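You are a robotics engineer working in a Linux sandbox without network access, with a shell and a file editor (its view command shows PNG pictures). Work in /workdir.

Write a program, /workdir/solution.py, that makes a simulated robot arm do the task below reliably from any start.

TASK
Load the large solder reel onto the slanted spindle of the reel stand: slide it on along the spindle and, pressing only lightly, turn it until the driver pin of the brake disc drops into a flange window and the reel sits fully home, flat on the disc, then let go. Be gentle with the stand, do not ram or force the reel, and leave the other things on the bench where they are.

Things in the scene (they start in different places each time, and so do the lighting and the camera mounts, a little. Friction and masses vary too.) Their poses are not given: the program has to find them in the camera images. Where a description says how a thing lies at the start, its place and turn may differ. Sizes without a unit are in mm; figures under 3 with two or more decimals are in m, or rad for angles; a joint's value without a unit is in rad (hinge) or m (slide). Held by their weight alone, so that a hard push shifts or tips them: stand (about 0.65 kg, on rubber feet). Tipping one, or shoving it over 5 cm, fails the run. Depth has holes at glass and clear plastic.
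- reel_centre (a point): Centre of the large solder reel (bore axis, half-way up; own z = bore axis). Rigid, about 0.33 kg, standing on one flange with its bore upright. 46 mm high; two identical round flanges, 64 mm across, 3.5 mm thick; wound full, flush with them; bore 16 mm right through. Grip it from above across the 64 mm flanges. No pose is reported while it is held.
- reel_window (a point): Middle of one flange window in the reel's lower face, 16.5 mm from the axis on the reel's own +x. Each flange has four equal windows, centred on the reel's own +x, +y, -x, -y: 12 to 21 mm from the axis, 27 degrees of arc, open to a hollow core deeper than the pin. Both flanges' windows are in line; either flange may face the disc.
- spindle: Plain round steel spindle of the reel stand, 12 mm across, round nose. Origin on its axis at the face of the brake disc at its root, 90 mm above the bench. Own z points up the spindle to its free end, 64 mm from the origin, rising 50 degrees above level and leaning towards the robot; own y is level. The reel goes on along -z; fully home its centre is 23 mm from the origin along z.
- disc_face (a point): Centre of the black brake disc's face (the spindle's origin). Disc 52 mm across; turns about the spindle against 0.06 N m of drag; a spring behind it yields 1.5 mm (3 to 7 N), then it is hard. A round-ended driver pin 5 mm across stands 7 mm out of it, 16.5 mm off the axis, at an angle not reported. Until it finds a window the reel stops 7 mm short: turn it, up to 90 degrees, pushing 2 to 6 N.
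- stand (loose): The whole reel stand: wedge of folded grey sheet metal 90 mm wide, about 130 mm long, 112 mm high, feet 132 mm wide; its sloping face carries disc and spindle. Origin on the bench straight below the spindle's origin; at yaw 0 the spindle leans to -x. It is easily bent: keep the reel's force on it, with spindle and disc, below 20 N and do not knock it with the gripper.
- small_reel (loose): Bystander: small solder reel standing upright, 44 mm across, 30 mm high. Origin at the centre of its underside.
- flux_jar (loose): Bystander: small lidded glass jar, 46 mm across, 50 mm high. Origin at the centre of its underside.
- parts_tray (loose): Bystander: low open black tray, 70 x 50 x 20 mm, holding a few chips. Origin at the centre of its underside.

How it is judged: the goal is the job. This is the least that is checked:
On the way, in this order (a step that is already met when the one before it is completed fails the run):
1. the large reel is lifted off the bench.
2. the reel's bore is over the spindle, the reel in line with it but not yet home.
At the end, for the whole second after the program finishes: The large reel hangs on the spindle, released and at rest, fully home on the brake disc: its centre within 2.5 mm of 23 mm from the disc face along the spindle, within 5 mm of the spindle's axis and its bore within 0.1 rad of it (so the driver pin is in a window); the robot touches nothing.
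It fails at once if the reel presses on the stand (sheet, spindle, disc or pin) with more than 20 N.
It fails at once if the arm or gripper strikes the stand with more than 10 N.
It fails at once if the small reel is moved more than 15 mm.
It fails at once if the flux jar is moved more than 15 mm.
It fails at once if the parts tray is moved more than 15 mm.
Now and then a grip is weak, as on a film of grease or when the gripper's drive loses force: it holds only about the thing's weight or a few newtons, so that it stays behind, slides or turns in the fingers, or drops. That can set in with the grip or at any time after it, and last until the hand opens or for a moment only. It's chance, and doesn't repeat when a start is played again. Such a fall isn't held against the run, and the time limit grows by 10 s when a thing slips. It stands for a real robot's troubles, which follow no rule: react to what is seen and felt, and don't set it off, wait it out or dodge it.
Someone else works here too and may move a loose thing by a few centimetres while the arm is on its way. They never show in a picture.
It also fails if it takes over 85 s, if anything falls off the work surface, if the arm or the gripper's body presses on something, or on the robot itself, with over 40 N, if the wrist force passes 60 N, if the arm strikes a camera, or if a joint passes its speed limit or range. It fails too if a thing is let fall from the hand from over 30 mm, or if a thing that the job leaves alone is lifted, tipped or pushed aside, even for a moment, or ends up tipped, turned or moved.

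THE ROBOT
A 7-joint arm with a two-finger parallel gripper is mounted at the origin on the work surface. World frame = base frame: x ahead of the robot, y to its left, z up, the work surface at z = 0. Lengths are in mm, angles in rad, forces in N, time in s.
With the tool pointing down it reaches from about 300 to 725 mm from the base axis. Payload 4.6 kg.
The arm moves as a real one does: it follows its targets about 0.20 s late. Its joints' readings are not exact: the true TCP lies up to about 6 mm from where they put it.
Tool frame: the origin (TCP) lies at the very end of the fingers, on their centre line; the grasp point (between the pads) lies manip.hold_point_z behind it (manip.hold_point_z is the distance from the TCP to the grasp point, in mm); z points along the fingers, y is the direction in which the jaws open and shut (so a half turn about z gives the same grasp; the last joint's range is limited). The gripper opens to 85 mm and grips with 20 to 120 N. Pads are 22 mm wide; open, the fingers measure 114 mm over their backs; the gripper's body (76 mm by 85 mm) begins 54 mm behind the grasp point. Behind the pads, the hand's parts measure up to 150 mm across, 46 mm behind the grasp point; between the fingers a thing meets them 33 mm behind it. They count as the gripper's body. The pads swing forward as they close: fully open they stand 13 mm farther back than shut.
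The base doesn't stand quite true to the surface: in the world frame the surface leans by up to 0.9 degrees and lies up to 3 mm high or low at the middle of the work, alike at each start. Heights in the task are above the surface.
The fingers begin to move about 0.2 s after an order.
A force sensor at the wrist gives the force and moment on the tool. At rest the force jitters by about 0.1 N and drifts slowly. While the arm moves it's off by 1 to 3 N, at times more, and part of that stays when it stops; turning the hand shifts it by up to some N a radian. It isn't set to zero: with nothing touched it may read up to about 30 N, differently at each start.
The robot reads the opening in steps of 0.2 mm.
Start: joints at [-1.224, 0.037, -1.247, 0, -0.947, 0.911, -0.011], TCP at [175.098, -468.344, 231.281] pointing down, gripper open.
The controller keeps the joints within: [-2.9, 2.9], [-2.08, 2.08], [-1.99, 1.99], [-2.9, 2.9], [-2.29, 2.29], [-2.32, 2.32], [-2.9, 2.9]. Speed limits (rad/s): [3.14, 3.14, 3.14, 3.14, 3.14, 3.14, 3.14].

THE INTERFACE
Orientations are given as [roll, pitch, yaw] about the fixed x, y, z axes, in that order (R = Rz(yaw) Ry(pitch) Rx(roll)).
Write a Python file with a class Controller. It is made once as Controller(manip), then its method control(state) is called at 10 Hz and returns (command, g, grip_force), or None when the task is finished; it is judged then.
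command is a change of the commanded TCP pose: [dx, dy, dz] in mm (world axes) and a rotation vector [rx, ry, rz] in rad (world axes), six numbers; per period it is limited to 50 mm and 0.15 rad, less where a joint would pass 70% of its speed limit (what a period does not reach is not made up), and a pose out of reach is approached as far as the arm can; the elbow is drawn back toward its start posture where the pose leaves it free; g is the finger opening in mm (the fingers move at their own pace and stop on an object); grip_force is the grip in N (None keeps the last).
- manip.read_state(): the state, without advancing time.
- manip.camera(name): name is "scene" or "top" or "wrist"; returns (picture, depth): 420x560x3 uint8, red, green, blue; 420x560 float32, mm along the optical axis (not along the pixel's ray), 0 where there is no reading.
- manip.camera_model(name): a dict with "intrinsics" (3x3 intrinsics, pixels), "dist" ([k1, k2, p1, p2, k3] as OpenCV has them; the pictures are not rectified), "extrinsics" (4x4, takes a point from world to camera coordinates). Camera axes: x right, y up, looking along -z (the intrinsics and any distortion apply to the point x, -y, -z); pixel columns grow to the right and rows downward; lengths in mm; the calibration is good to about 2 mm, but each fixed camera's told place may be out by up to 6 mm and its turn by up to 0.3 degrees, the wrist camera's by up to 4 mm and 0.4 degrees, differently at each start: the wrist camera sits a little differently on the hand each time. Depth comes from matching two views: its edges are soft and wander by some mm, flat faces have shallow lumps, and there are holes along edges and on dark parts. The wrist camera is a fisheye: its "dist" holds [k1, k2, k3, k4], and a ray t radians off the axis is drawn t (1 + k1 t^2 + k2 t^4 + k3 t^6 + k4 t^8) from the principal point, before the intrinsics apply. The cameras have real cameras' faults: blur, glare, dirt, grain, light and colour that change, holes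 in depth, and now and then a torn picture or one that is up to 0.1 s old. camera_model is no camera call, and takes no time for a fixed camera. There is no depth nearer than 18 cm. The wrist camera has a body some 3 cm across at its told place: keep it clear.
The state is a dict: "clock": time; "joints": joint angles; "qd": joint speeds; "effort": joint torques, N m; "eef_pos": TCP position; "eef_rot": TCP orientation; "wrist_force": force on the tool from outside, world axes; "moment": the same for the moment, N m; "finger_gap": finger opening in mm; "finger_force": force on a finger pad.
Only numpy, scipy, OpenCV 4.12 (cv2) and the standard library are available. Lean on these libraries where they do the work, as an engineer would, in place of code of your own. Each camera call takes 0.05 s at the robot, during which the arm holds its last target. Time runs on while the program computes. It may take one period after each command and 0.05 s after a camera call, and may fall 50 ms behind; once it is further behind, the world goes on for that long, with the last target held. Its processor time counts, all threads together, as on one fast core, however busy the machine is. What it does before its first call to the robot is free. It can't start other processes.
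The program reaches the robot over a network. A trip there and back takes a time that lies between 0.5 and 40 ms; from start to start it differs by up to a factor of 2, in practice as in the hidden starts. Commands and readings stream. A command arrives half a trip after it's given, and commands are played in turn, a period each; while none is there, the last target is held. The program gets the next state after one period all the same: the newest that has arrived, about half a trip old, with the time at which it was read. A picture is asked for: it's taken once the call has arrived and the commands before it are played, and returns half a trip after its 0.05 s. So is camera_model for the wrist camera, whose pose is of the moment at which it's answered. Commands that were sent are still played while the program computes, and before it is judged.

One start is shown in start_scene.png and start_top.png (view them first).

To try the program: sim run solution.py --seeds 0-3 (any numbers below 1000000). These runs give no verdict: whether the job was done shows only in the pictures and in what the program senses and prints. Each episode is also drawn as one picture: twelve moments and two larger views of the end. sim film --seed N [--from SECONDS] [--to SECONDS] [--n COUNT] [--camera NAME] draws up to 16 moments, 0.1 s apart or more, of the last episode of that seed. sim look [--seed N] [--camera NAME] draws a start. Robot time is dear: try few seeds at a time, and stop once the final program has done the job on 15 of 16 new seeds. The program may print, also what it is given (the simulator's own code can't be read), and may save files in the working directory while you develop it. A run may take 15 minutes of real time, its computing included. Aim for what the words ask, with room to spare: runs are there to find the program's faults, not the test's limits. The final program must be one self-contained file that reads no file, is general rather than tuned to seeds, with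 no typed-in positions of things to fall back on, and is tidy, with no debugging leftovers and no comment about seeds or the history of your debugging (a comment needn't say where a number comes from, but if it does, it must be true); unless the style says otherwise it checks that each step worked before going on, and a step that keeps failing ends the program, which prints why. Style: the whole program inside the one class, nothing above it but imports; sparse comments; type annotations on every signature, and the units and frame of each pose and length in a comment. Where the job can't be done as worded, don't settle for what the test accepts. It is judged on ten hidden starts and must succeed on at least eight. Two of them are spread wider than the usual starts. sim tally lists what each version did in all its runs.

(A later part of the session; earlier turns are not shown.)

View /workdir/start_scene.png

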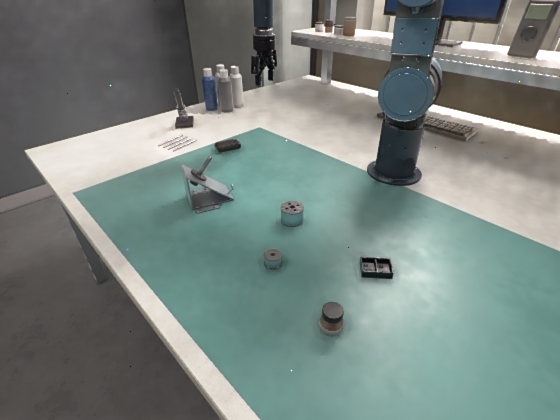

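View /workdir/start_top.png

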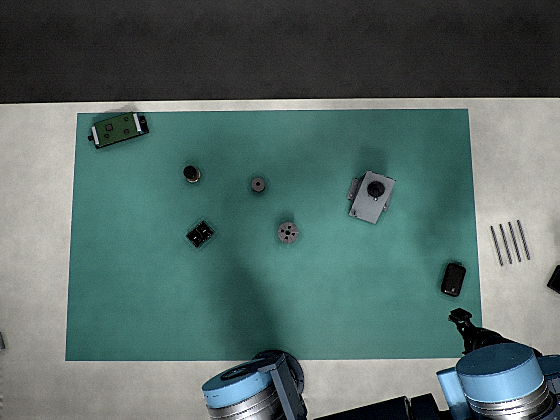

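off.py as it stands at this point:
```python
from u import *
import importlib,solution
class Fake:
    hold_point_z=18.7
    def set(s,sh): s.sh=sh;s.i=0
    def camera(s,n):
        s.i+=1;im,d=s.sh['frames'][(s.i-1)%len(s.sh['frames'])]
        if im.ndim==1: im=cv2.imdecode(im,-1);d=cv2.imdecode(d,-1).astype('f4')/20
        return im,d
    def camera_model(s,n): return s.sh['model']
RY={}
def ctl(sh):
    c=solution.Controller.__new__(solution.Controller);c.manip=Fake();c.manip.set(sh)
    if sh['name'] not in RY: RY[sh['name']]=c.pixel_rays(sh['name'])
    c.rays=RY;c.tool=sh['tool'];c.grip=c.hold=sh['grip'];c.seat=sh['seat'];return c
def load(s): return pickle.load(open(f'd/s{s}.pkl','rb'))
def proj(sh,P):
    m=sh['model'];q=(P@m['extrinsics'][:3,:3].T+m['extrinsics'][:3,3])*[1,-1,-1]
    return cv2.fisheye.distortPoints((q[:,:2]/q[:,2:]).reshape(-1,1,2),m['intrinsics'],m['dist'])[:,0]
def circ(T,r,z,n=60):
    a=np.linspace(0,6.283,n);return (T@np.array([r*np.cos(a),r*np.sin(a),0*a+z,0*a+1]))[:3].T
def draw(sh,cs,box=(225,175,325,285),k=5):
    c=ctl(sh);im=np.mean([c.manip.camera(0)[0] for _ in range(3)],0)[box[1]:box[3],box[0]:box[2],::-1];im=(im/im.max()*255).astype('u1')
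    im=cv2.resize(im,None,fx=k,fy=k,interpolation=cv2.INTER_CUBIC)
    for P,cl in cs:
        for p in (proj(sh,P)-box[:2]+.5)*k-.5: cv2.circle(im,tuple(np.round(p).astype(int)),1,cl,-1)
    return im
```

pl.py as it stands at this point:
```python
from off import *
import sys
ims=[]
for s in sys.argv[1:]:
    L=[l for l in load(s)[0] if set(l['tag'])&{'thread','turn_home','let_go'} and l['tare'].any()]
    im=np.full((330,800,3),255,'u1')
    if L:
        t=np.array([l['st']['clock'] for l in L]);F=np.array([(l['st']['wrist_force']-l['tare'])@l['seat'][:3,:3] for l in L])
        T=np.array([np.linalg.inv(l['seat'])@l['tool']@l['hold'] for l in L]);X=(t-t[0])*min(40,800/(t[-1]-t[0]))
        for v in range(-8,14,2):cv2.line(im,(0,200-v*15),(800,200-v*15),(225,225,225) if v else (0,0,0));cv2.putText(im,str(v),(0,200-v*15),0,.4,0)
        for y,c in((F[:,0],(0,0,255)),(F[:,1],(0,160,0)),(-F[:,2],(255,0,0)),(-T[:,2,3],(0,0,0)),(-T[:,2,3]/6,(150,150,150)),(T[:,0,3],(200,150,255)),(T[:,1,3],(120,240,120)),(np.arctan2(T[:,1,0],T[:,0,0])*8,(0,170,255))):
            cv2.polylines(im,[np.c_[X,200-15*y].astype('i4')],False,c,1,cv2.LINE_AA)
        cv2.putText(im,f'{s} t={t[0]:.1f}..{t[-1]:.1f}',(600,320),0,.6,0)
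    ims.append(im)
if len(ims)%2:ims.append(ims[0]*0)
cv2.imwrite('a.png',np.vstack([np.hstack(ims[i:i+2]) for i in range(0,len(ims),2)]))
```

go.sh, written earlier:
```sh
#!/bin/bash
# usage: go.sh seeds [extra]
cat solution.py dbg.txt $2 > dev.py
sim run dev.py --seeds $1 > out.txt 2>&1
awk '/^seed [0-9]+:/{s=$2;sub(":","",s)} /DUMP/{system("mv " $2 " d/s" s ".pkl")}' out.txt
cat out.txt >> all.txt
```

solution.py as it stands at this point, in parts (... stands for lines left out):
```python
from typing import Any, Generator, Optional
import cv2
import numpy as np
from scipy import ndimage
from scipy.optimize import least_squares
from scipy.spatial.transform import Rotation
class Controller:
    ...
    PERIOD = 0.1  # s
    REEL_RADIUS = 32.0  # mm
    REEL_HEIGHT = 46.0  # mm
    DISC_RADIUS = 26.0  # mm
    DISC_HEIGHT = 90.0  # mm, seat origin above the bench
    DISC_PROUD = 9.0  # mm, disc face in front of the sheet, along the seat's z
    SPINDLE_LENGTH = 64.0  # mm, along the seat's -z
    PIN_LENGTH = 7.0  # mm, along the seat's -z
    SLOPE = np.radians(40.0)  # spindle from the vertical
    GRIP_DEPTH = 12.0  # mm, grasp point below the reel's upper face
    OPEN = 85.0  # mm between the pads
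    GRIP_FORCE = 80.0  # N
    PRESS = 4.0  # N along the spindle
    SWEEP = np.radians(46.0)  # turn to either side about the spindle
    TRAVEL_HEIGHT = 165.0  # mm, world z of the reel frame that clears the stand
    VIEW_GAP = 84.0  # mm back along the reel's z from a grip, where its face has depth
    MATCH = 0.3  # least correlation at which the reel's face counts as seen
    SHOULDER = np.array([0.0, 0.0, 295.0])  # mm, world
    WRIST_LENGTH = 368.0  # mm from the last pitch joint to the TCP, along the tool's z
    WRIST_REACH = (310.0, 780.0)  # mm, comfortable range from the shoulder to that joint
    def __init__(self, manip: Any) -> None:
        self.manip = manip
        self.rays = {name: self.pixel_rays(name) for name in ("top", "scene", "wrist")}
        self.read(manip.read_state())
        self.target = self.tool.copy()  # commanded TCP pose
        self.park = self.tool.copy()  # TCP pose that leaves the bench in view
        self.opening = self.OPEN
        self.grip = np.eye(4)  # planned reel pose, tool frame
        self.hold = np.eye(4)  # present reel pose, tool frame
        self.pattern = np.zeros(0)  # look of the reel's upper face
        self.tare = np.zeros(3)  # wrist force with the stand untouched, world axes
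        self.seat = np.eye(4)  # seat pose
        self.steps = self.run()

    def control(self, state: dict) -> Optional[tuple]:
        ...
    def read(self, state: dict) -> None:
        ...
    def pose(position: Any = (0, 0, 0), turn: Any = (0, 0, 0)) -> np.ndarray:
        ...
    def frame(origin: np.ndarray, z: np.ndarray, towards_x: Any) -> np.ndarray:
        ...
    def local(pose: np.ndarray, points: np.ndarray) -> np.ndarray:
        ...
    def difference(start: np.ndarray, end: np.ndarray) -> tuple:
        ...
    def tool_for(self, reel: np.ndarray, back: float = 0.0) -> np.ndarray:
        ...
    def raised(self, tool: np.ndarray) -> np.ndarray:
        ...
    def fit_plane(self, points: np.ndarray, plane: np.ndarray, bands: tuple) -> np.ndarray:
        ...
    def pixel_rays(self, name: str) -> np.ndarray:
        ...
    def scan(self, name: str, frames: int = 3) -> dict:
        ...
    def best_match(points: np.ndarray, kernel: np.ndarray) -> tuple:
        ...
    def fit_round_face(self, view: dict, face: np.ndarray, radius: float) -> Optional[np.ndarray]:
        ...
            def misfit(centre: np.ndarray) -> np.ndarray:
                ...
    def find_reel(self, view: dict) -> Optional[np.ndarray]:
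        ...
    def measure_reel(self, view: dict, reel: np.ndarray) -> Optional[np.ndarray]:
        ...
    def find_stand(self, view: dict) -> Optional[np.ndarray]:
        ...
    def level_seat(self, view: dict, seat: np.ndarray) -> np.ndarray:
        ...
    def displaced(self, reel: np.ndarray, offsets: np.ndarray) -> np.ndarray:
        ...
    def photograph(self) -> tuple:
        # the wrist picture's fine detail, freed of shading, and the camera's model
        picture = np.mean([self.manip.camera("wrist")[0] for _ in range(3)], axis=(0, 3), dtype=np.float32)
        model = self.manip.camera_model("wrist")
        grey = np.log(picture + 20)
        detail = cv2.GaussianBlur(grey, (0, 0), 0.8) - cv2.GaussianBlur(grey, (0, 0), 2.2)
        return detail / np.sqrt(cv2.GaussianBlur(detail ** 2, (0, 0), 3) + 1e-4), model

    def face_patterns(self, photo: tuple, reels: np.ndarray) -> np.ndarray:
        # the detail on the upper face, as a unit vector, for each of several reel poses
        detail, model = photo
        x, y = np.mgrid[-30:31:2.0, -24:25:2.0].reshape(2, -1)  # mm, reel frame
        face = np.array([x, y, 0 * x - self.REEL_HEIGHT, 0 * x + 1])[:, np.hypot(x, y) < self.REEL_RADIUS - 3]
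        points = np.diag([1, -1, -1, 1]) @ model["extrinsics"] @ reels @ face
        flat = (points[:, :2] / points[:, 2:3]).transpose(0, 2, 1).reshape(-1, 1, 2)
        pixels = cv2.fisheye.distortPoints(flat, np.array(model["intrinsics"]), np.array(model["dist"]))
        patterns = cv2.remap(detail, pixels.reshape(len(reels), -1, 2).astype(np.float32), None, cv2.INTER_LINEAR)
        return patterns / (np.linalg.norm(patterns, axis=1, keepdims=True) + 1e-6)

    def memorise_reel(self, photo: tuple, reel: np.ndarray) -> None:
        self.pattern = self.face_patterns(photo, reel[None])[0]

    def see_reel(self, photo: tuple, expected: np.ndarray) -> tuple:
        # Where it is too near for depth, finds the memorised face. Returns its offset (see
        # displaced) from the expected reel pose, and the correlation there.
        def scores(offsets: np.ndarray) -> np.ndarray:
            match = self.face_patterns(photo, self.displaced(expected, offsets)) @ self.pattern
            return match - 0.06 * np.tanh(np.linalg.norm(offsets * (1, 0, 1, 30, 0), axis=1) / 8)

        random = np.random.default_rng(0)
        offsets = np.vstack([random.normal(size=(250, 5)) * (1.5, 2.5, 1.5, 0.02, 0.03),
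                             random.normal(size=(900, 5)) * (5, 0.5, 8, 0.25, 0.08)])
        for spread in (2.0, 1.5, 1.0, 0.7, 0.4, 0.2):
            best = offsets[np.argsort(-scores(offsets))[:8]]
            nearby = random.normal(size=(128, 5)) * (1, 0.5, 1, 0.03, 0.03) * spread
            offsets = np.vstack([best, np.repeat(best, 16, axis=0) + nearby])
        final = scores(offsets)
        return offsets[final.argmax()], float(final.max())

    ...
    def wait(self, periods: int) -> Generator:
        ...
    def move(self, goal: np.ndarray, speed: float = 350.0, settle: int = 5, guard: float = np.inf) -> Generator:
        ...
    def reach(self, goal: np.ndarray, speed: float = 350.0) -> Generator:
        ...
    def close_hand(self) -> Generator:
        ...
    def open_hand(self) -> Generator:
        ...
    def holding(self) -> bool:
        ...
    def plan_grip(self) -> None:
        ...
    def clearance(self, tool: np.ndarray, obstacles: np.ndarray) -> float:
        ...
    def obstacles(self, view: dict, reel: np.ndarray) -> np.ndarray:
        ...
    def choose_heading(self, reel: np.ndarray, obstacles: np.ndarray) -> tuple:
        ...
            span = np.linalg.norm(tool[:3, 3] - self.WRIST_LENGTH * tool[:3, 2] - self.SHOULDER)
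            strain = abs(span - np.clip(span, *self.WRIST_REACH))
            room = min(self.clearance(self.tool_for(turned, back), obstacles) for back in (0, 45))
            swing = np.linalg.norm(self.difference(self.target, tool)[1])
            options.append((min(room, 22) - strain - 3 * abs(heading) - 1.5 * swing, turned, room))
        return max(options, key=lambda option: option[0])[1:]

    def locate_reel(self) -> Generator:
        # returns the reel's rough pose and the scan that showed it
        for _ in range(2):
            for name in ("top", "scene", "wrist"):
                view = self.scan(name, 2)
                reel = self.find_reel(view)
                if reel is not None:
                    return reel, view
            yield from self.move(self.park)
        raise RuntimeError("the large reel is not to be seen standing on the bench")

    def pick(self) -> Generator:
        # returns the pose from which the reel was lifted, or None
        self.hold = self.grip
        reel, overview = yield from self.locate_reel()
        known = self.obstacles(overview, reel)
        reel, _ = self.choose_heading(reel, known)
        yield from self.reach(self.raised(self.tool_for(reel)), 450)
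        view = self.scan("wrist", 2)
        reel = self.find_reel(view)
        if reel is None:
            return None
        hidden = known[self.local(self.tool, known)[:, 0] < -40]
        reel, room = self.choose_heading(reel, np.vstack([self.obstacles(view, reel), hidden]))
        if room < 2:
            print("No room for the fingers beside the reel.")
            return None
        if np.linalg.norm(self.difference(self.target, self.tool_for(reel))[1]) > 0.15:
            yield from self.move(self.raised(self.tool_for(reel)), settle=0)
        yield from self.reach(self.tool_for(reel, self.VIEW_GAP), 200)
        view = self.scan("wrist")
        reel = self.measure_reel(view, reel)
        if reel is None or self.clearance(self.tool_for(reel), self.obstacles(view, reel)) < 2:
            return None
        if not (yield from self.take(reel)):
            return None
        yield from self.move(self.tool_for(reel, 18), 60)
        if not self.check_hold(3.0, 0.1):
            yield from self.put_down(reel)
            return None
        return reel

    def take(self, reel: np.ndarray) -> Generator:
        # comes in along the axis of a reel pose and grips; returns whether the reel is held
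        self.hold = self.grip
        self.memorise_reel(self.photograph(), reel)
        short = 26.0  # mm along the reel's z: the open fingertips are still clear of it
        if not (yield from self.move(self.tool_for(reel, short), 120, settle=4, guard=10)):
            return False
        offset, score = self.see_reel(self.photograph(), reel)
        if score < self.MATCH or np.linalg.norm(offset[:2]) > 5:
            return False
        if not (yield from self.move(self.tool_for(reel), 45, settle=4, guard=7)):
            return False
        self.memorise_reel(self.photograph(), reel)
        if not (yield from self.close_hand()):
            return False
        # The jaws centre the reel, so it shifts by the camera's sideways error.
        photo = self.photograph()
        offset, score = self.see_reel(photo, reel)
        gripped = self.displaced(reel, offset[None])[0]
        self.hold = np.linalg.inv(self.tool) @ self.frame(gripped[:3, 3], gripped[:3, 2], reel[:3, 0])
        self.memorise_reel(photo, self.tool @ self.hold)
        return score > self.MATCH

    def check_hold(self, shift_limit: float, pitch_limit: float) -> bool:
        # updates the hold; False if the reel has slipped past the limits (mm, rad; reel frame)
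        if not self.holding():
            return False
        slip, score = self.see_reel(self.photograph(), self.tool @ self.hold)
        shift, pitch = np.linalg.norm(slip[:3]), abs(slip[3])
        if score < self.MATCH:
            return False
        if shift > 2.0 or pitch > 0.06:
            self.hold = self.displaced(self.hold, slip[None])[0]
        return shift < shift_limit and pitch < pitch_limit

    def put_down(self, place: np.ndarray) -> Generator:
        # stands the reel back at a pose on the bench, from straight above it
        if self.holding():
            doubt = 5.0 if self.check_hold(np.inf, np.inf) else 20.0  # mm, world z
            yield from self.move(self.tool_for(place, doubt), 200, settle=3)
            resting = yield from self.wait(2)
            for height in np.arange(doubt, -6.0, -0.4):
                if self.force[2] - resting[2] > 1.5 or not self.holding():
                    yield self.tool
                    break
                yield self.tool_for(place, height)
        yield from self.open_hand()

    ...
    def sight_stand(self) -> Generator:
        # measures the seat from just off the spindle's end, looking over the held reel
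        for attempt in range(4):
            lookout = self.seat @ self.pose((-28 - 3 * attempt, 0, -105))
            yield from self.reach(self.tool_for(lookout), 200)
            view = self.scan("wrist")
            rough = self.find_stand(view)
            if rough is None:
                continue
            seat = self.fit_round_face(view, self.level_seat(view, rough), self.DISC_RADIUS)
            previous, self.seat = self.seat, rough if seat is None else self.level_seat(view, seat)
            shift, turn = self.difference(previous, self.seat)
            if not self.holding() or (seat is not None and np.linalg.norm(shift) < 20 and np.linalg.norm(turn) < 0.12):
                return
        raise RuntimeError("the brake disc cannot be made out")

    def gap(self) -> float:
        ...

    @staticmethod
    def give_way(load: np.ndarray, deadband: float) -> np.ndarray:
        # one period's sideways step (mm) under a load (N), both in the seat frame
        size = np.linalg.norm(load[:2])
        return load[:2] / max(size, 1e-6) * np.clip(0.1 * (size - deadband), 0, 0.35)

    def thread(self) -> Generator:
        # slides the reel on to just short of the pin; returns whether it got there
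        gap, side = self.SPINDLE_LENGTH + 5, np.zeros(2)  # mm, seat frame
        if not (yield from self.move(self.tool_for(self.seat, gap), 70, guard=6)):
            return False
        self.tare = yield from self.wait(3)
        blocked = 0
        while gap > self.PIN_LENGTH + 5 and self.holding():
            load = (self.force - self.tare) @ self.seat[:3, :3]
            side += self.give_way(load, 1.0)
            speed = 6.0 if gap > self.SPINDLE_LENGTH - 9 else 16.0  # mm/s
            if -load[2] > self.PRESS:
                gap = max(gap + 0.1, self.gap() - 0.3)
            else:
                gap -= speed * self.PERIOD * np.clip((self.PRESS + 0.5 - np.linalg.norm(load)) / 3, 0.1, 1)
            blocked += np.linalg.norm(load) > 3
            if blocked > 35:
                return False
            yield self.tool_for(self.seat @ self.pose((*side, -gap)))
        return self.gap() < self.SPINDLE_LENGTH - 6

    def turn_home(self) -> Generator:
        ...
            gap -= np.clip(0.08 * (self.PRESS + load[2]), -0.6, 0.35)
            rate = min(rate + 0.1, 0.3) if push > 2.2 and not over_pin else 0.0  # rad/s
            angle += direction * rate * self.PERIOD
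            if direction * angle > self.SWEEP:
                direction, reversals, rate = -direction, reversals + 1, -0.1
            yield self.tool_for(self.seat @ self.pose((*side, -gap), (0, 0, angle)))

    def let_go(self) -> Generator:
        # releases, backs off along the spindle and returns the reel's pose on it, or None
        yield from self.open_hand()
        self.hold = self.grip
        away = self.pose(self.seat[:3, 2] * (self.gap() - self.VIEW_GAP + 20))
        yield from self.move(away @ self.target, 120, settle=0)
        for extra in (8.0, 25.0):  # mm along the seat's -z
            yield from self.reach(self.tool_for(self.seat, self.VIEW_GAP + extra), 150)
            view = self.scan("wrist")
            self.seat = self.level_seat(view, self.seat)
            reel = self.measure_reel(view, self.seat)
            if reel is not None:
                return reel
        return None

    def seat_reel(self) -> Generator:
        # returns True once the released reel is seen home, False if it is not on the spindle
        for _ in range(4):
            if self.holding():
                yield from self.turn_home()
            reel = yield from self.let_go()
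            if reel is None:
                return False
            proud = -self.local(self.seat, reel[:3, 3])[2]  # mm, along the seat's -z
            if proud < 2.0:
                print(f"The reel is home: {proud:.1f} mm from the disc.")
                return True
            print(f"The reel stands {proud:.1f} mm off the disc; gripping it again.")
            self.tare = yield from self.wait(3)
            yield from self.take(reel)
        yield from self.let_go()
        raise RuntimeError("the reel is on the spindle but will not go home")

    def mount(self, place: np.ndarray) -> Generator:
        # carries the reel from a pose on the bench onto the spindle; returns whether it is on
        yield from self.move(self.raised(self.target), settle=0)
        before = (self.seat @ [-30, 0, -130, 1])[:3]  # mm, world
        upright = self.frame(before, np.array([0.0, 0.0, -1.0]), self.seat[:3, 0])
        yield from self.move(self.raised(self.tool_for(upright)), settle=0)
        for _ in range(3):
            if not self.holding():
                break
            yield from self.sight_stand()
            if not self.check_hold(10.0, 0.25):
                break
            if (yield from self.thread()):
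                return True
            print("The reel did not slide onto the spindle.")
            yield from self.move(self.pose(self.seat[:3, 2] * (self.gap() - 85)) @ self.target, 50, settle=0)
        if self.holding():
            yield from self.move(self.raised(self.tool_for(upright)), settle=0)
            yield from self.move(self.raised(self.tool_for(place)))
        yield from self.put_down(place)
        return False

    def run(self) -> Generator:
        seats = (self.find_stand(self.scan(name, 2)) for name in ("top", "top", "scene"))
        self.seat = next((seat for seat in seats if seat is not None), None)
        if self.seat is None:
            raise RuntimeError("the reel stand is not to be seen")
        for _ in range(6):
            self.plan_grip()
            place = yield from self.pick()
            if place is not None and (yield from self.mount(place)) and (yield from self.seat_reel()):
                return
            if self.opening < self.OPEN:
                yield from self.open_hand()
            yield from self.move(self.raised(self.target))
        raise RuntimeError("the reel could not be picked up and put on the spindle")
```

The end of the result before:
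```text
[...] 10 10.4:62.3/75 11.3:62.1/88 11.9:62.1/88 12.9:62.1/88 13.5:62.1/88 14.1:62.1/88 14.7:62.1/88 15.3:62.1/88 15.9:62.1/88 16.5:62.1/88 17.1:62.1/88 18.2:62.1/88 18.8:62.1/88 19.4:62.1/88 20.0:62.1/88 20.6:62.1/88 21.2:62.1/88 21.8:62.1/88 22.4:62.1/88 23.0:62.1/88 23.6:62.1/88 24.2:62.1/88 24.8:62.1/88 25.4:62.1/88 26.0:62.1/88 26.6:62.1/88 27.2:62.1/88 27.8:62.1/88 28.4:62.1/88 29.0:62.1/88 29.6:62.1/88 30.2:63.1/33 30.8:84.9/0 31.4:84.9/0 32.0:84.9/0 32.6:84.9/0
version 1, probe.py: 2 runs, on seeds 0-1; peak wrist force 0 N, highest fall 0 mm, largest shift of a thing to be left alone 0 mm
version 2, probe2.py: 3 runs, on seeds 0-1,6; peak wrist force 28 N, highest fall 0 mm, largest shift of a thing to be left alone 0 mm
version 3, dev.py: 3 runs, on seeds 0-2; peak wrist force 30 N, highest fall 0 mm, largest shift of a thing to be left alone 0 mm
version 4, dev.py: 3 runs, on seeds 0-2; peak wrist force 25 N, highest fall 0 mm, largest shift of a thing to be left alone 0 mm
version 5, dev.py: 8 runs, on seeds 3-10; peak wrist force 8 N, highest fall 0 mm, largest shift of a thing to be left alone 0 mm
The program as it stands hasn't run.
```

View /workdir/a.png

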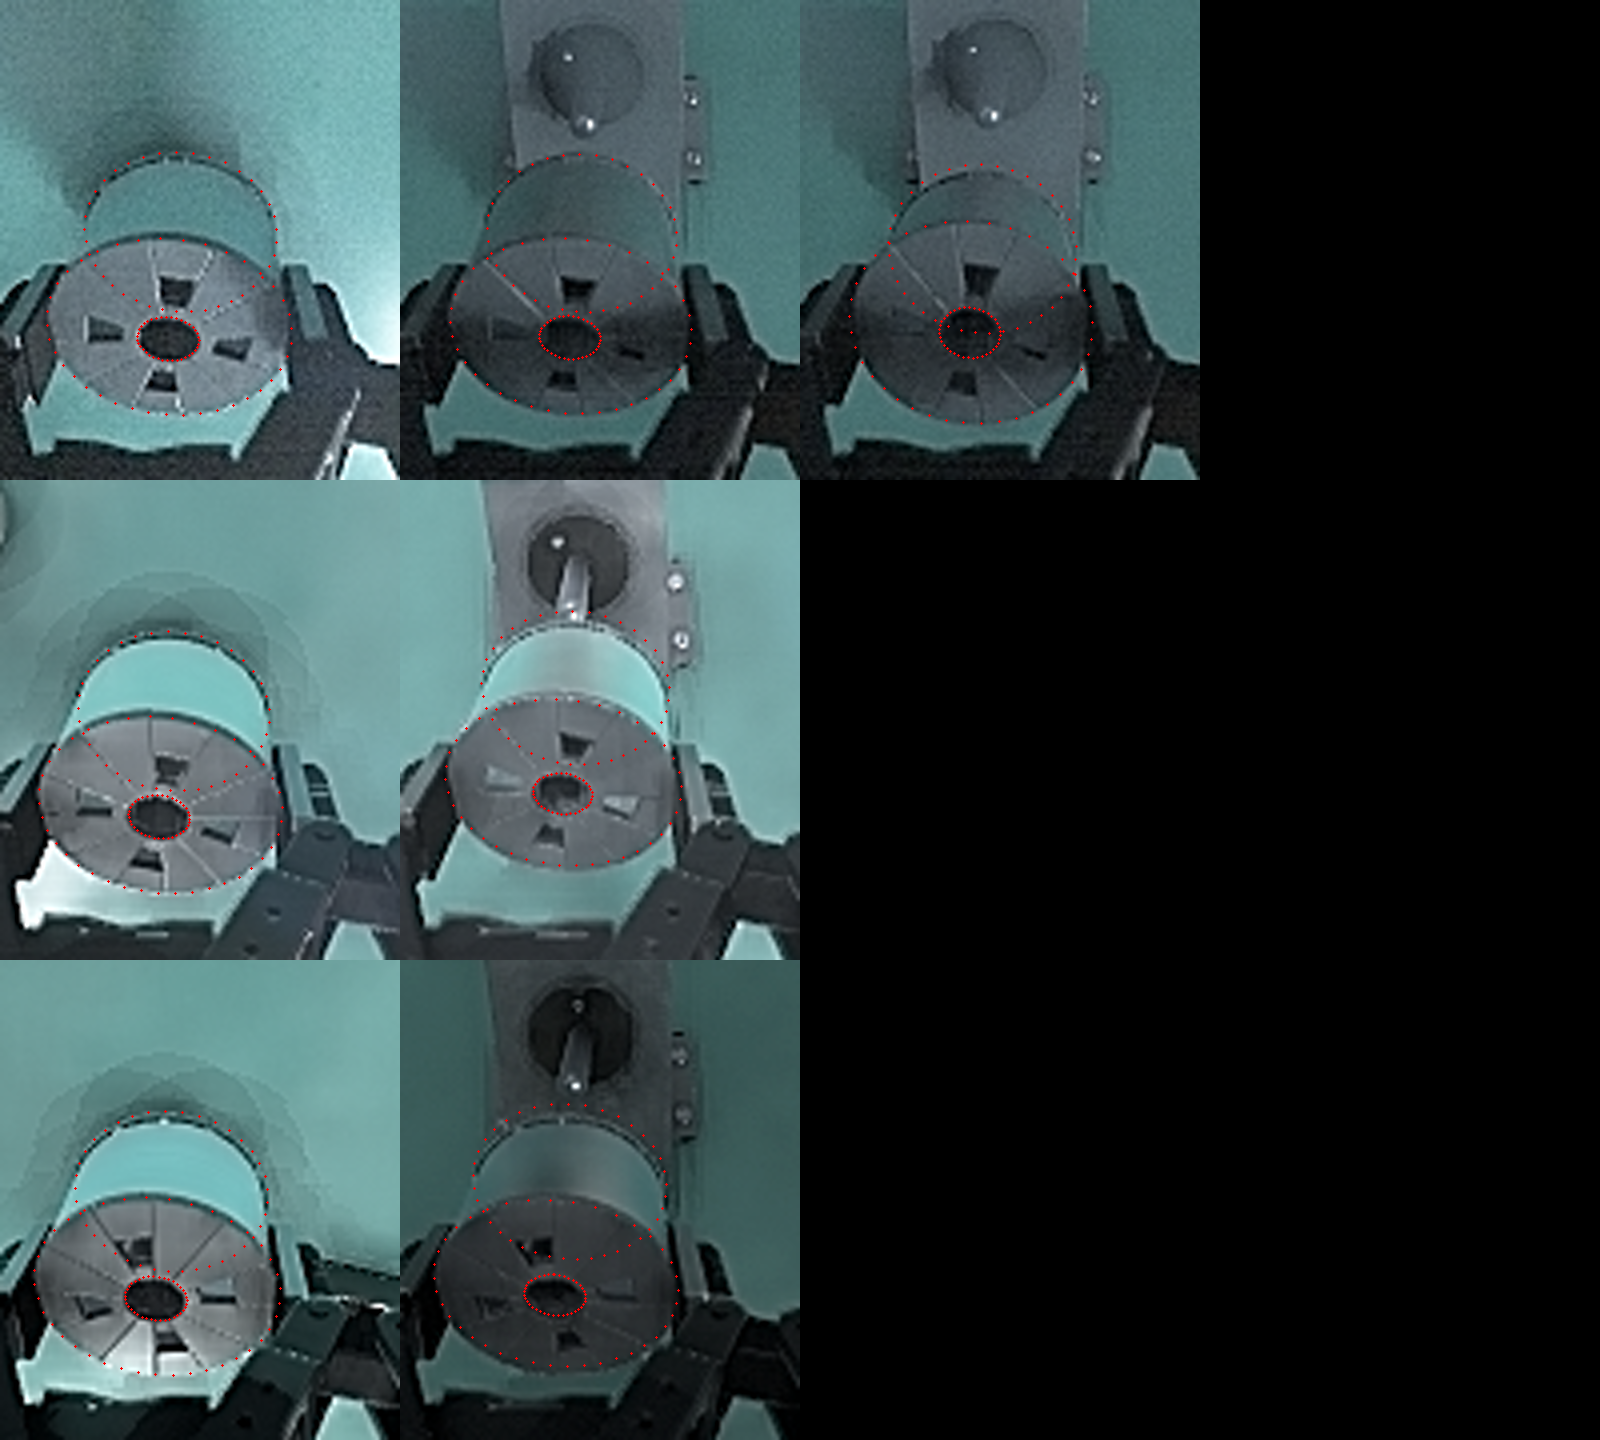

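```bash
cd /workdir; cat > t3.py <<'E'
from off import *
x,y=np.mgrid[-30:31:2.,-24:25:2.].reshape(2,-1);k=np.hypot(x,y)<29
top=np.array([x[k],y[k],0*x[k]-46,0*x[k]+1])
def wall(zs,n):
    a,z=np.meshgrid(np.linspace(-.9,.9,n),zs);a=a.ravel();return np.array([32*np.cos(a),32*np.sin(a),z.ravel(),0*a+1])
def mk(face):
    def f(photo,reels):
        d,m=photo;p=np.diag([1,-1,-1,1])@m['extrinsics']@reels@face;fl=(p[:,:2]/p[:,2:3]).transpose(0,2,1).reshape(-1,1,2)
        px=cv2.fisheye.distortPoints(fl,m['intrinsics'],m['dist']);v=cv2.remap(d,px.reshape(len(reels),-1,2).astype('f4'),None,1);return v/np.linalg.norm(v,axis=1,keepdims=True)
    return f
np.set_printoptions(precision=2)
for s in range(11):
    L,S,_=load(s);ref=[x for x in S if x['tag'][-1:]==['take']][3];hold=[l for l in L if l['st']['clock']>ref['t']][0]['hold']
    for sh in [x for x in S if x['tag']==['mount','check_hold']]:
        out=[]
        for face in(top,np.hstack([top,wall([-7,-5,-3,-1.5],30)])):
            c=ctl(ref);c.face_patterns=mk(face);c.memorise_reel(c.photograph(),ref['tool']@hold);c.manip.set(sh)
            o,sc=c.see_reel(c.photograph(),sh['tool']@hold);out+=[o[:4],round(sc,2),'tip',round(o[0]+34*o[3],1),'|']
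        print(s,*out)
E
python3 t3.py
```

```text
0 [ 0.34  0.52 -0.16  0.01] 0.69 tip 0.6 | [-0.05  0.39  0.16 -0.  ] 0.76 tip -0.1 |
1 [-0.05 -0.25  0.28  0.  ] 0.7 tip 0.0 | [-0.78 -0.32  0.77  0.01] 0.72 tip -0.6 |
2 [0.59 0.32 0.23 0.04] 0.63 tip 2.1 | [-0.07  0.34  0.44  0.  ] 0.66 tip 0.0 |
3 [-0.29 -0.49  1.44  0.04] 0.75 tip 1.1 | [-2.8  -0.7   3.12  0.01] 0.66 tip -2.6 |
4 [0.47 0.08 0.41 0.02] 0.46 tip 1.0 | [-0.02  0.18  0.25 -0.01] 0.6 tip -0.3 |
5 [ 0.64  0.39 -0.15  0.02] 0.79 tip 1.3 | [-0.44  0.12  0.61  0.  ] 0.81 tip -0.4 |
6 [-1.63  0.46  2.09 -0.01] 0.68 tip -1.9 | [-2.62 -0.29  3.16 -0.01] 0.61 tip -3.0 |
6 [-3.85  0.28  3.43 -0.2 ] 0.56 tip -10.5 | [-4.02 -0.3   3.24 -0.22] 0.63 tip -11.4 |
7 [ 0.9  -0.13  0.99  0.06] 0.64 tip 2.9 | [-1.35 -0.24  2.34  0.01] 0.63 tip -0.9 |
8 [2.17 0.41 7.47 0.07] 0.58 tip 4.4 | [2.26 0.26 7.55 0.07] 0.54 tip 4.6 |
9 [0.11 0.05 0.6  0.02] 0.68 tip 0.8 | [-0.97  0.13  1.33  0.  ] 0.62 tip -0.8 |
10 [ 1.84 -0.02  0.17  0.08] 0.63 tip 4.7 | [-2.13 -0.01  3.18  0.02] 0.63 tip -1.4 |
```

```bash
cd /workdir; python3 - <<'E'
s=open('solution.py').read()
def rep(a,b):
    global s
    assert s.count(a)==1,(s.count(a),a);s=s.replace(a,b)
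def span(a,b,new):
    global s
    i=s.index(a);j=s.index(b,i) if b else len(s);s=s[:i]+new+s[j:]
span("    def face_patterns(","        flat = (points",'''    def reel_spots(self) -> np.ndarray:
        # 4xN points on the upper face and the lower flange's near rim, mm, reel frame
        face = [(x, y, -self.REEL_HEIGHT, 1) for x in range(-30, 31, 2) for y in range(-24, 25, 2)
                if np.hypot(x, y) < self.REEL_RADIUS - 3]
        rim = [(self.REEL_RADIUS * np.cos(angle), self.REEL_RADIUS * np.sin(angle), z, 1)
               for angle in np.linspace(-0.9, 0.9, 30) for z in (-7, -5, -3, -1.5)]
        return np.array(face + rim).T

    def patterns(self, photo: tuple, reels: np.ndarray) -> np.ndarray:
        # the detail at the reel's spots, as a unit vector, for each of several reel poses
        detail, model = photo
        points = np.diag([1, -1, -1, 1]) @ model["extrinsics"] @ reels @ self.spots
''')
s=s.replace("self.face_patterns","self.patterns")
rep("finds the memorised face.","finds the memorised reel.")
rep("        self.pattern = np.zeros(0)  # look of the reel's upper face\n","        self.held_width = 0.0  # mm between the pads when the hold was last checked\n        self.spots = self.reel_spots()\n        self.pattern = np.zeros(0)  # look of the reel at its spots\n")
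rep("        self.memorise_reel(photo, self.tool @ self.hold)\n","""        self.grip[1, 3] = self.hold[1, 3]
        self.held_width = self.state["finger_gap"]
        self.memorise_reel(photo, self.tool @ self.hold)
""")
span("    def check_hold(","    def put_down(",'''    def slip_felt(self) -> bool:
        # the pads settle differently once the reel has moved between them
        return abs(self.state["finger_gap"] - self.held_width) > 0.15

    def check_hold(self, shift_limit: float, pitch_limit: float) -> bool:
        # Updates the hold. False if the reel is lost, or further from the planned grip than
        # the limits (mm at the grasp point, rad; reel frame).
        if not self.holding():
            return False
        slip, score = self.see_reel(self.photograph(), self.tool @ self.hold)
        if score < self.MATCH:
            return False
        if np.linalg.norm(slip[:3]) > (1.5 if self.slip_felt() else 5.0) or abs(slip[3]) > 0.05:
            self.hold = self.displaced(self.hold, slip[None])[0]
        self.held_width = self.state["finger_gap"]
        grasp_point = self.pose((0, 0, self.GRIP_DEPTH - self.REEL_HEIGHT))
        shift, turn = self.difference(self.grip @ grasp_point, self.hold @ grasp_point)
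        return bool(np.linalg.norm(shift) < shift_limit and abs(turn[1]) < pitch_limit)

''')
rep("""        if not self.check_hold(3.0, 0.1):
""","""        if not self.check_hold(4.0, 0.1):
            print("The reel slipped as it was lifted.")
""")
rep('''    def locate_reel(self) -> Generator:
        # returns the reel's rough pose and the scan that showed it
        for _ in range(2):
            for name in ("top", "scene", "wrist"):
''','''    def locate_reel(self) -> Generator:
        # returns the reel's rough pose and the scan that showed it
        for _ in range(2):
            parked = np.allclose(self.target, self.park)
            for name in ("top", "scene") if parked else ("wrist", "top", "scene"):
''')
rep("(-28 - 3 * attempt, 0, -105)","(-28 - 3 * attempt, 0, -112)")
span("    def thread(","    def let_go(",'''    def line_up(self) -> Generator:
        # brings the bore before the spindle's nose; returns whether the hold is still good
        gap = self.SPINDLE_LENGTH + 16  # mm, along the seat's -z
        for _ in range(3):
            yield from self.move(self.tool_for(self.seat, gap), 70, settle=3, guard=6)
            hold = self.hold
            if not self.check_hold(*self.SLIP_LIMITS):
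                return False
            if self.hold is hold:
                return True
        return False

    def thread(self) -> Generator:
        # slides the reel on to just short of the pin; returns whether it is on the spindle
        gap, side = self.gap(), np.zeros(2)  # mm, seat frame
        self.tare = yield from self.wait(3)
        blocked = 0
        while gap > self.PIN_LENGTH + 4 and self.holding() and blocked < 20:
            load = (self.force - self.tare) @ self.seat[:3, :3]
            if self.slip_felt() and gap > self.SPINDLE_LENGTH - 2:
                return False
            side += self.give_way(load, 1.0)
            # mm/s: slow at the spindle's nose and towards the pin
            speed = np.interp(gap - self.SPINDLE_LENGTH, (-44, -34, -10, -6, 3, 7), (8, 15, 15, 5, 5, 10))
            if -load[2] > self.PRESS:
                gap = max(gap + 0.05, self.gap() - 0.2)
            else:
                gap -= speed * self.PERIOD * np.clip((self.PRESS + 0.5 - np.linalg.norm(load)) / 3, 0.1, 1)
            blocked += -load[2] > 2.5
            yield self.tool_for(self.seat @ self.pose((*side, -gap)))
        return self.gap() < (self.SPINDLE_LENGTH / 2 if self.holding() else self.SPINDLE_LENGTH)

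    def turn_home(self) -> Generator:
        # presses lightly and turns to and fro until the reel has gone in over the pin
        start = np.linalg.inv(self.seat) @ self.target @ self.hold  # reel pose, seat frame
        side, gap = start[:2, 3].copy(), -start[2, 3]
        angle, direction, rate, reversals, seated, push = 0.0, 1.0, 0.0, 0, 0, 0.0
        riding = self.PIN_LENGTH - 0.5  # mm, the gap with the reel on the pin's end
        for _ in range(220):
            load = (self.force - self.tare) @ self.seat[:3, :3]
            push = 0.4 * push - 0.6 * load[2]
            if push > self.PRESS - 0.5:
                riding = max(riding, self.gap())
            over_pin = self.gap() < riding - 4
            seated = seated + 1 if over_pin and push > self.PRESS - 1 else 0
            if seated >= 6 or reversals > 2 or gap < -6 or not self.holding():
                break
            side += self.give_way(load, 2.0)
            gap -= np.clip(0.08 * (self.PRESS + load[2]), -0.6, 0.35)
            rate = min(rate + 0.1, 0.3) if push > 2.2 and not over_pin else 0.0  # rad/s
            angle += direction * rate * self.PERIOD
            if direction * angle > self.SWEEP:
                direction, reversals, rate = -direction, reversals + 1, -0.1
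            yield self.tool_for(self.seat @ self.pose((*side, -gap), (0, 0, angle)))

''')
span("    def seat_reel(","    def run(",'''    def seat_reel(self) -> Generator:
        # returns True once the released reel is seen home, False if it is not on the spindle
        for regrips_left in (3, 2, 1, 0):
            if self.holding():
                yield from self.turn_home()
            reel = yield from self.let_go()
            if reel is None:
                print("The reel is not on the spindle.")
                return False
            proud = -self.local(self.seat, reel[:3, 3])[2]  # mm, along the seat's -z
            print(f"Released, the reel is {proud:.1f} mm from the disc.")
            if proud < 2.0:
                return True
            if regrips_left:
                self.tare = (yield from self.wait(3)) - (0, 0, self.REEL_WEIGHT)
                yield from self.take(reel)
        raise RuntimeError("the reel is on the spindle but will not go home")

    def mount(self, place: np.ndarray) -> Generator:
        # carries the reel from a pose on the bench onto the spindle; returns whether it is on
        lifted = self.raised(self.target)
        before = (self.seat @ [-30, 0, -130, 1])[:3]  # mm, world
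        upright = self.raised(self.tool_for(self.frame(before, np.array([0, 0, -1.0]), self.seat[:3, 0])))
        yield from self.move(lifted, settle=1)
        if not self.slip_felt():
            yield from self.move(upright, settle=0)
            for _ in range(3):
                if not self.holding():
                    break
                yield from self.sight_stand()
                if self.check_hold(*self.SLIP_LIMITS) and (yield from self.line_up()):
                    if (yield from self.thread()):
                        return True
                    print("The reel did not slide onto the spindle.")
                    yield from self.withdraw(self.SPINDLE_LENGTH + 25, 50)
                else:
                    yield from self.withdraw(self.SPINDLE_LENGTH + 50, 150)
                    break
            yield from self.move(upright, settle=0)
            if self.holding():
                yield from self.move(lifted, settle=0)
        print("Starting afresh from the bench.")
        yield from self.wait(3)
        yield from self.put_down(place)
        return False

''')
rep('''    def let_go(''','''    def withdraw(self, gap: float, speed: float) -> Generator:
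        # backs off along the spindle to a gap (mm, seat frame), at a peak speed in mm/s
        yield from self.move(self.pose(self.seat[:3, 2] * (self.gap() - gap)) @ self.target, speed, settle=0)

    def let_go(''')
rep('''        away = self.pose(self.seat[:3, 2] * (self.gap() - self.VIEW_GAP + 20))
        yield from self.move(away @ self.target, 120, settle=0)
''','''        yield from self.withdraw(self.SPINDLE_LENGTH, 120)
''')
rep("    MATCH =","    SLIP_LIMITS = (11.0, 0.26)  # mm and rad in the fingers with which the reel is still loaded\n    MATCH =")
rep('''(yield from self.seat_reel()):
                return
''','''(yield from self.seat_reel()):
                print("The reel is home.")
                return
''')
open('solution.py','w').write(s)
E
sed -i 's/sight_stand thread/sight_stand line_up thread/' dbg.txt
cat > f.sh <<'E'
grep -v -e level_seat -e drawn -e DUMP -e 'find_[a-z]* P' -e let_go -e 'mount True' -e 'check_hold True' -e ' pick P' -e 'take True' -e printed -e sight_stand -e 'measure_reel P' -e 'line_up True' out.txt | sed 's/ z\[[^]]*\]//; s/(forces smoothed.*limit)//'
E
cat > inj1.txt <<'E'

Dbg=Controller
class Controller(Dbg):
    # exercise the recovery branches: one pretended bad hold at the stand, one release before turning
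    def line_up(s):
        r=yield from super().line_up()
        if not hasattr(s,'a1'): s.a1=1;return False
        return r
    def turn_home(s):
        if not hasattr(s,'a2'):
            s.a2=1
            for i,p in zip(range(12),Base.turn_home(s)): yield p
            return
        yield from super().turn_home()
E
./go.sh 11-13 inj1.txt; sh f.sh; python3 pl.py 11 12 13
```

View /workdir/a.png

```text
seed 11: stopped at 85.00 s: out of time (85.0 s, 2.29 s of it while the program computed)
  peaks : {'wrist_N': 8.8, 'joint_speed': 0.31}
    #0.1 choose_heading P[610.5   9.9   3.5] 85.77
    #3.3 choose_heading P[610.3   9.6  -1. ] 82.93
    #6.8 see_reel [-0.2  -0.39  0.28 -0.    0.01] 0.89
    #10.1 see_reel [-0.08  1.56  0.03  0.    0.01] 0.94
    #11.6 see_reel [-0.05 -0.17  0.24  0.01  0.  ] 0.97
    #16.0 see_reel [-0.53 -0.35  1.45  0.   -0.  ] 0.65
    #18.1 see_reel [ 3.27  0.08 -0.8   0.09 -0.01] 0.55
    #19.0 see_reel [-4.61 -0.39  2.25 -0.08  0.01] 0.61
    #20.1 see_reel [ 4.35  0.31 -2.81  0.08 -0.  ] 0.52
    #20.1 line_up False
    Starting afresh from the bench.
    #23.9 see_reel [-3.13 -0.84  1.13 -0.08 -0.  ] 0.92
    #28.7 put_down None
    #28.7 mount False
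    #30.2 choose_heading P[610.3   6.6  -0.2] 82.01
    #31.2 choose_heading P[610.3   9.6  -0.9] 81.22
    #34.8 see_reel [ 0.02 -0.16  0.1   0.    0.01] 0.89
    #38.0 see_reel [-0.06  1.28 -0.01  0.   -0.  ] 0.91
    #39.6 see_reel [-0.05 -0.27  0.23  0.01 -0.01] 0.96
    #44.0 see_reel [-0.72 -0.07  1.88  0.01  0.01] 0.63
    #46.1 see_reel [ 4.05 -0.13 -1.68  0.1  -0.  ] 0.52
    #47.1 see_reel [-4.51  0.26  2.07 -0.11 -0.01] 0.59
    #48.1 see_reel [ 3.34 -0.02 -1.96  0.11  0.02] 0.54
    #48.1 line_up False
    Starting afresh from the bench.
    #51.9 see_reel [-2.84 -0.63  1.1  -0.09 -0.01] 0.92
    #56.8 put_down None
    #56.8 mount False
    #58.3 choose_heading P[610.3   6.6  -0.4] 81.7
    #59.2 choose_heading P[610.3   6.6  -0.9] 81.37
    #62.8 see_reel [ 0.07 -0.2   0.13 -0.    0.01] 0.89
    #66.0 see_reel [-0.08  1.21  0.01 -0.   -0.  ] 0.93
    #67.6 see_reel [ 0.21 -0.02  0.02  0.   -0.  ] 0.98
    #72.0 see_reel [-0.59 -0.26  1.71  0.    0.01] 0.7
    #74.1 see_reel [ 3.44 -0.11 -1.    0.09  0.02] 0.57
    #75.1 see_reel [-5.51 -0.2   3.5  -0.06 -0.03] 0.61
    #76.1 see_reel [-0.05  0.21  0.11  0.01  0.02] 0.55
    #84.7 thread True
seed 12: stopped at 57.56 s: the program stopped with an error, or used up its computing time (57.56 s, 1.08 s of it while the program computed)
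  peaks : {'wrist_N': 7.15, 'joint_speed': 0.31}
    Traceback (most recent call last):
      File "/workdir/dev.py", line 681, in control
        r=super().control(st)
      File "/workdir/dev.py", line 62, in control
        pose = next(self.steps)
      File "/workdir/dev.py", line 640, in run
        if place is not None and (yield from self.mount(place)) and (yield from self.seat_reel()):
                                                                     ^^^^^^^^^^^^^^^^^^^^^^^^^^^
      File "/workdir/dev.py", line 600, in seat_reel
        self.tare = (yield from self.wait(3)) - (0, 0, self.REEL_WEIGHT)
                                                       ^^^^^^^^^^^^^^^^
    AttributeError: 'Controller' object has no attribute 'REEL_WEIGHT'. Did you mean: 'REEL_HEIGHT'?
    #0.1 choose_heading P[568.8 136.1  -1.5] 31.68
    #3.7 choose_heading P[565.3 132.9   0.5] 28.48
    #7.3 see_reel [ 0.26 -0.04  0.34  0.   -0.  ] 0.9
    #10.6 see_reel [-0.09 -0.66 -0.16  0.   -0.01] 0.89
    #12.1 see_reel [ 0.21 -0.02  0.02  0.   -0.  ] 0.96
    #16.8 see_reel [-0.    0.2   0.28 -0.    0.  ] 0.8
    #18.8 see_reel [ 0.17  0.16  0.32 -0.    0.  ] 0.75
    Starting afresh from the bench.
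    #22.8 see_reel [ 0.85 -0.72 -0.2  -0.    0.  ] 0.94
    #27.6 put_down None
    #27.6 mount False
    #29.1 choose_heading P[565.3 132.9   0.8] 29.69
    #30.1 choose_heading P[565.3 132.9   0.5] 29.1
    #33.6 see_reel [ 0.03  0.17  0.31  0.01 -0.01] 0.9
    #36.9 see_reel [-0.18 -0.47 -0.07 -0.01 -0.  ] 0.89
    #38.4 see_reel [ 0.29  0.03 -0.24  0.   -0.  ] 0.97
    #42.9 see_reel [ 0.02  0.11  0.19 -0.   -0.01] 0.82
    #45.0 see_reel [ 0.29 -0.09  0.26 -0.01 -0.01] 0.76
    #53.1 thread True
    Released, the reel is 5.5 mm from the disc.
seed 13: ran (57.88 s, 1.52 s of it while the program computed)
  peaks : {'wrist_N': 5.59, 'joint_speed': 0.34}; upsets: ['reel was moved 32 mm at 2.3 s']
    #0.1 choose_heading P[598.8 -17.    8.3] 31.96
    #3.4 choose_heading P[574.5 -47.3   2.3] 43.72
    #7.1 see_reel [-0.06 -0.36  0.26 -0.    0.01] 0.94
    #10.5 see_reel [-0.05  2.3  -0.32 -0.01 -0.01] 0.95
    #12.1 see_reel [ 0.24  0.06 -0.02 -0.01 -0.01] 0.97
    #16.2 see_reel [-1.06  0.11  1.51  0.01 -0.  ] 0.84
    #18.3 see_reel [-1.23 -0.01  2.13  0.01  0.  ] 0.67
    Starting afresh from the bench.
    #21.8 see_reel [ 0.35 -1.43  0.22  0.   -0.01] 0.95
    #26.5 put_down None
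    #26.5 mount False
    #27.9 choose_heading P[577.5 -47.3   2.5] 41.99
    #28.9 choose_heading P[577.5 -47.3   2.3] 42.11
    #32.5 see_reel [ 0.04 -0.21 -0.11  0.   -0.  ] 0.92
    #35.9 see_reel [-0.07  2.37  0.02  0.   -0.02] 0.93
    #37.5 see_reel [ 0.17  0.07 -0.3   0.   -0.  ] 0.98
    #41.7 see_reel [-1.42 -0.11  1.81  0.02  0.  ] 0.83
    #43.9 see_reel [-0.69  0.04  1.37 -0.   -0.01] 0.69
    #51.9 thread True
    Released, the reel is -0.2 mm from the disc.
    The reel is home.
3 run
Traceback (most recent call last):
  File "/workdir/pl.py", line 5, in <module>
    L=[l for l in load(s)[0] if set(l['tag'])&{'thread','turn_home','let_go'} and l['tare'].any()]
                  ~~~~^^^
  File "/workdir/off.py", line 16, in load
    def load(s): return pickle.load(open(f'd/s{s}.pkl','rb'))
                                    ~~~~^^^^^^^^^^^^^^^^^^^^
FileNotFoundError: [Errno 2] No such file or directory: 'd/s12.pkl'
```

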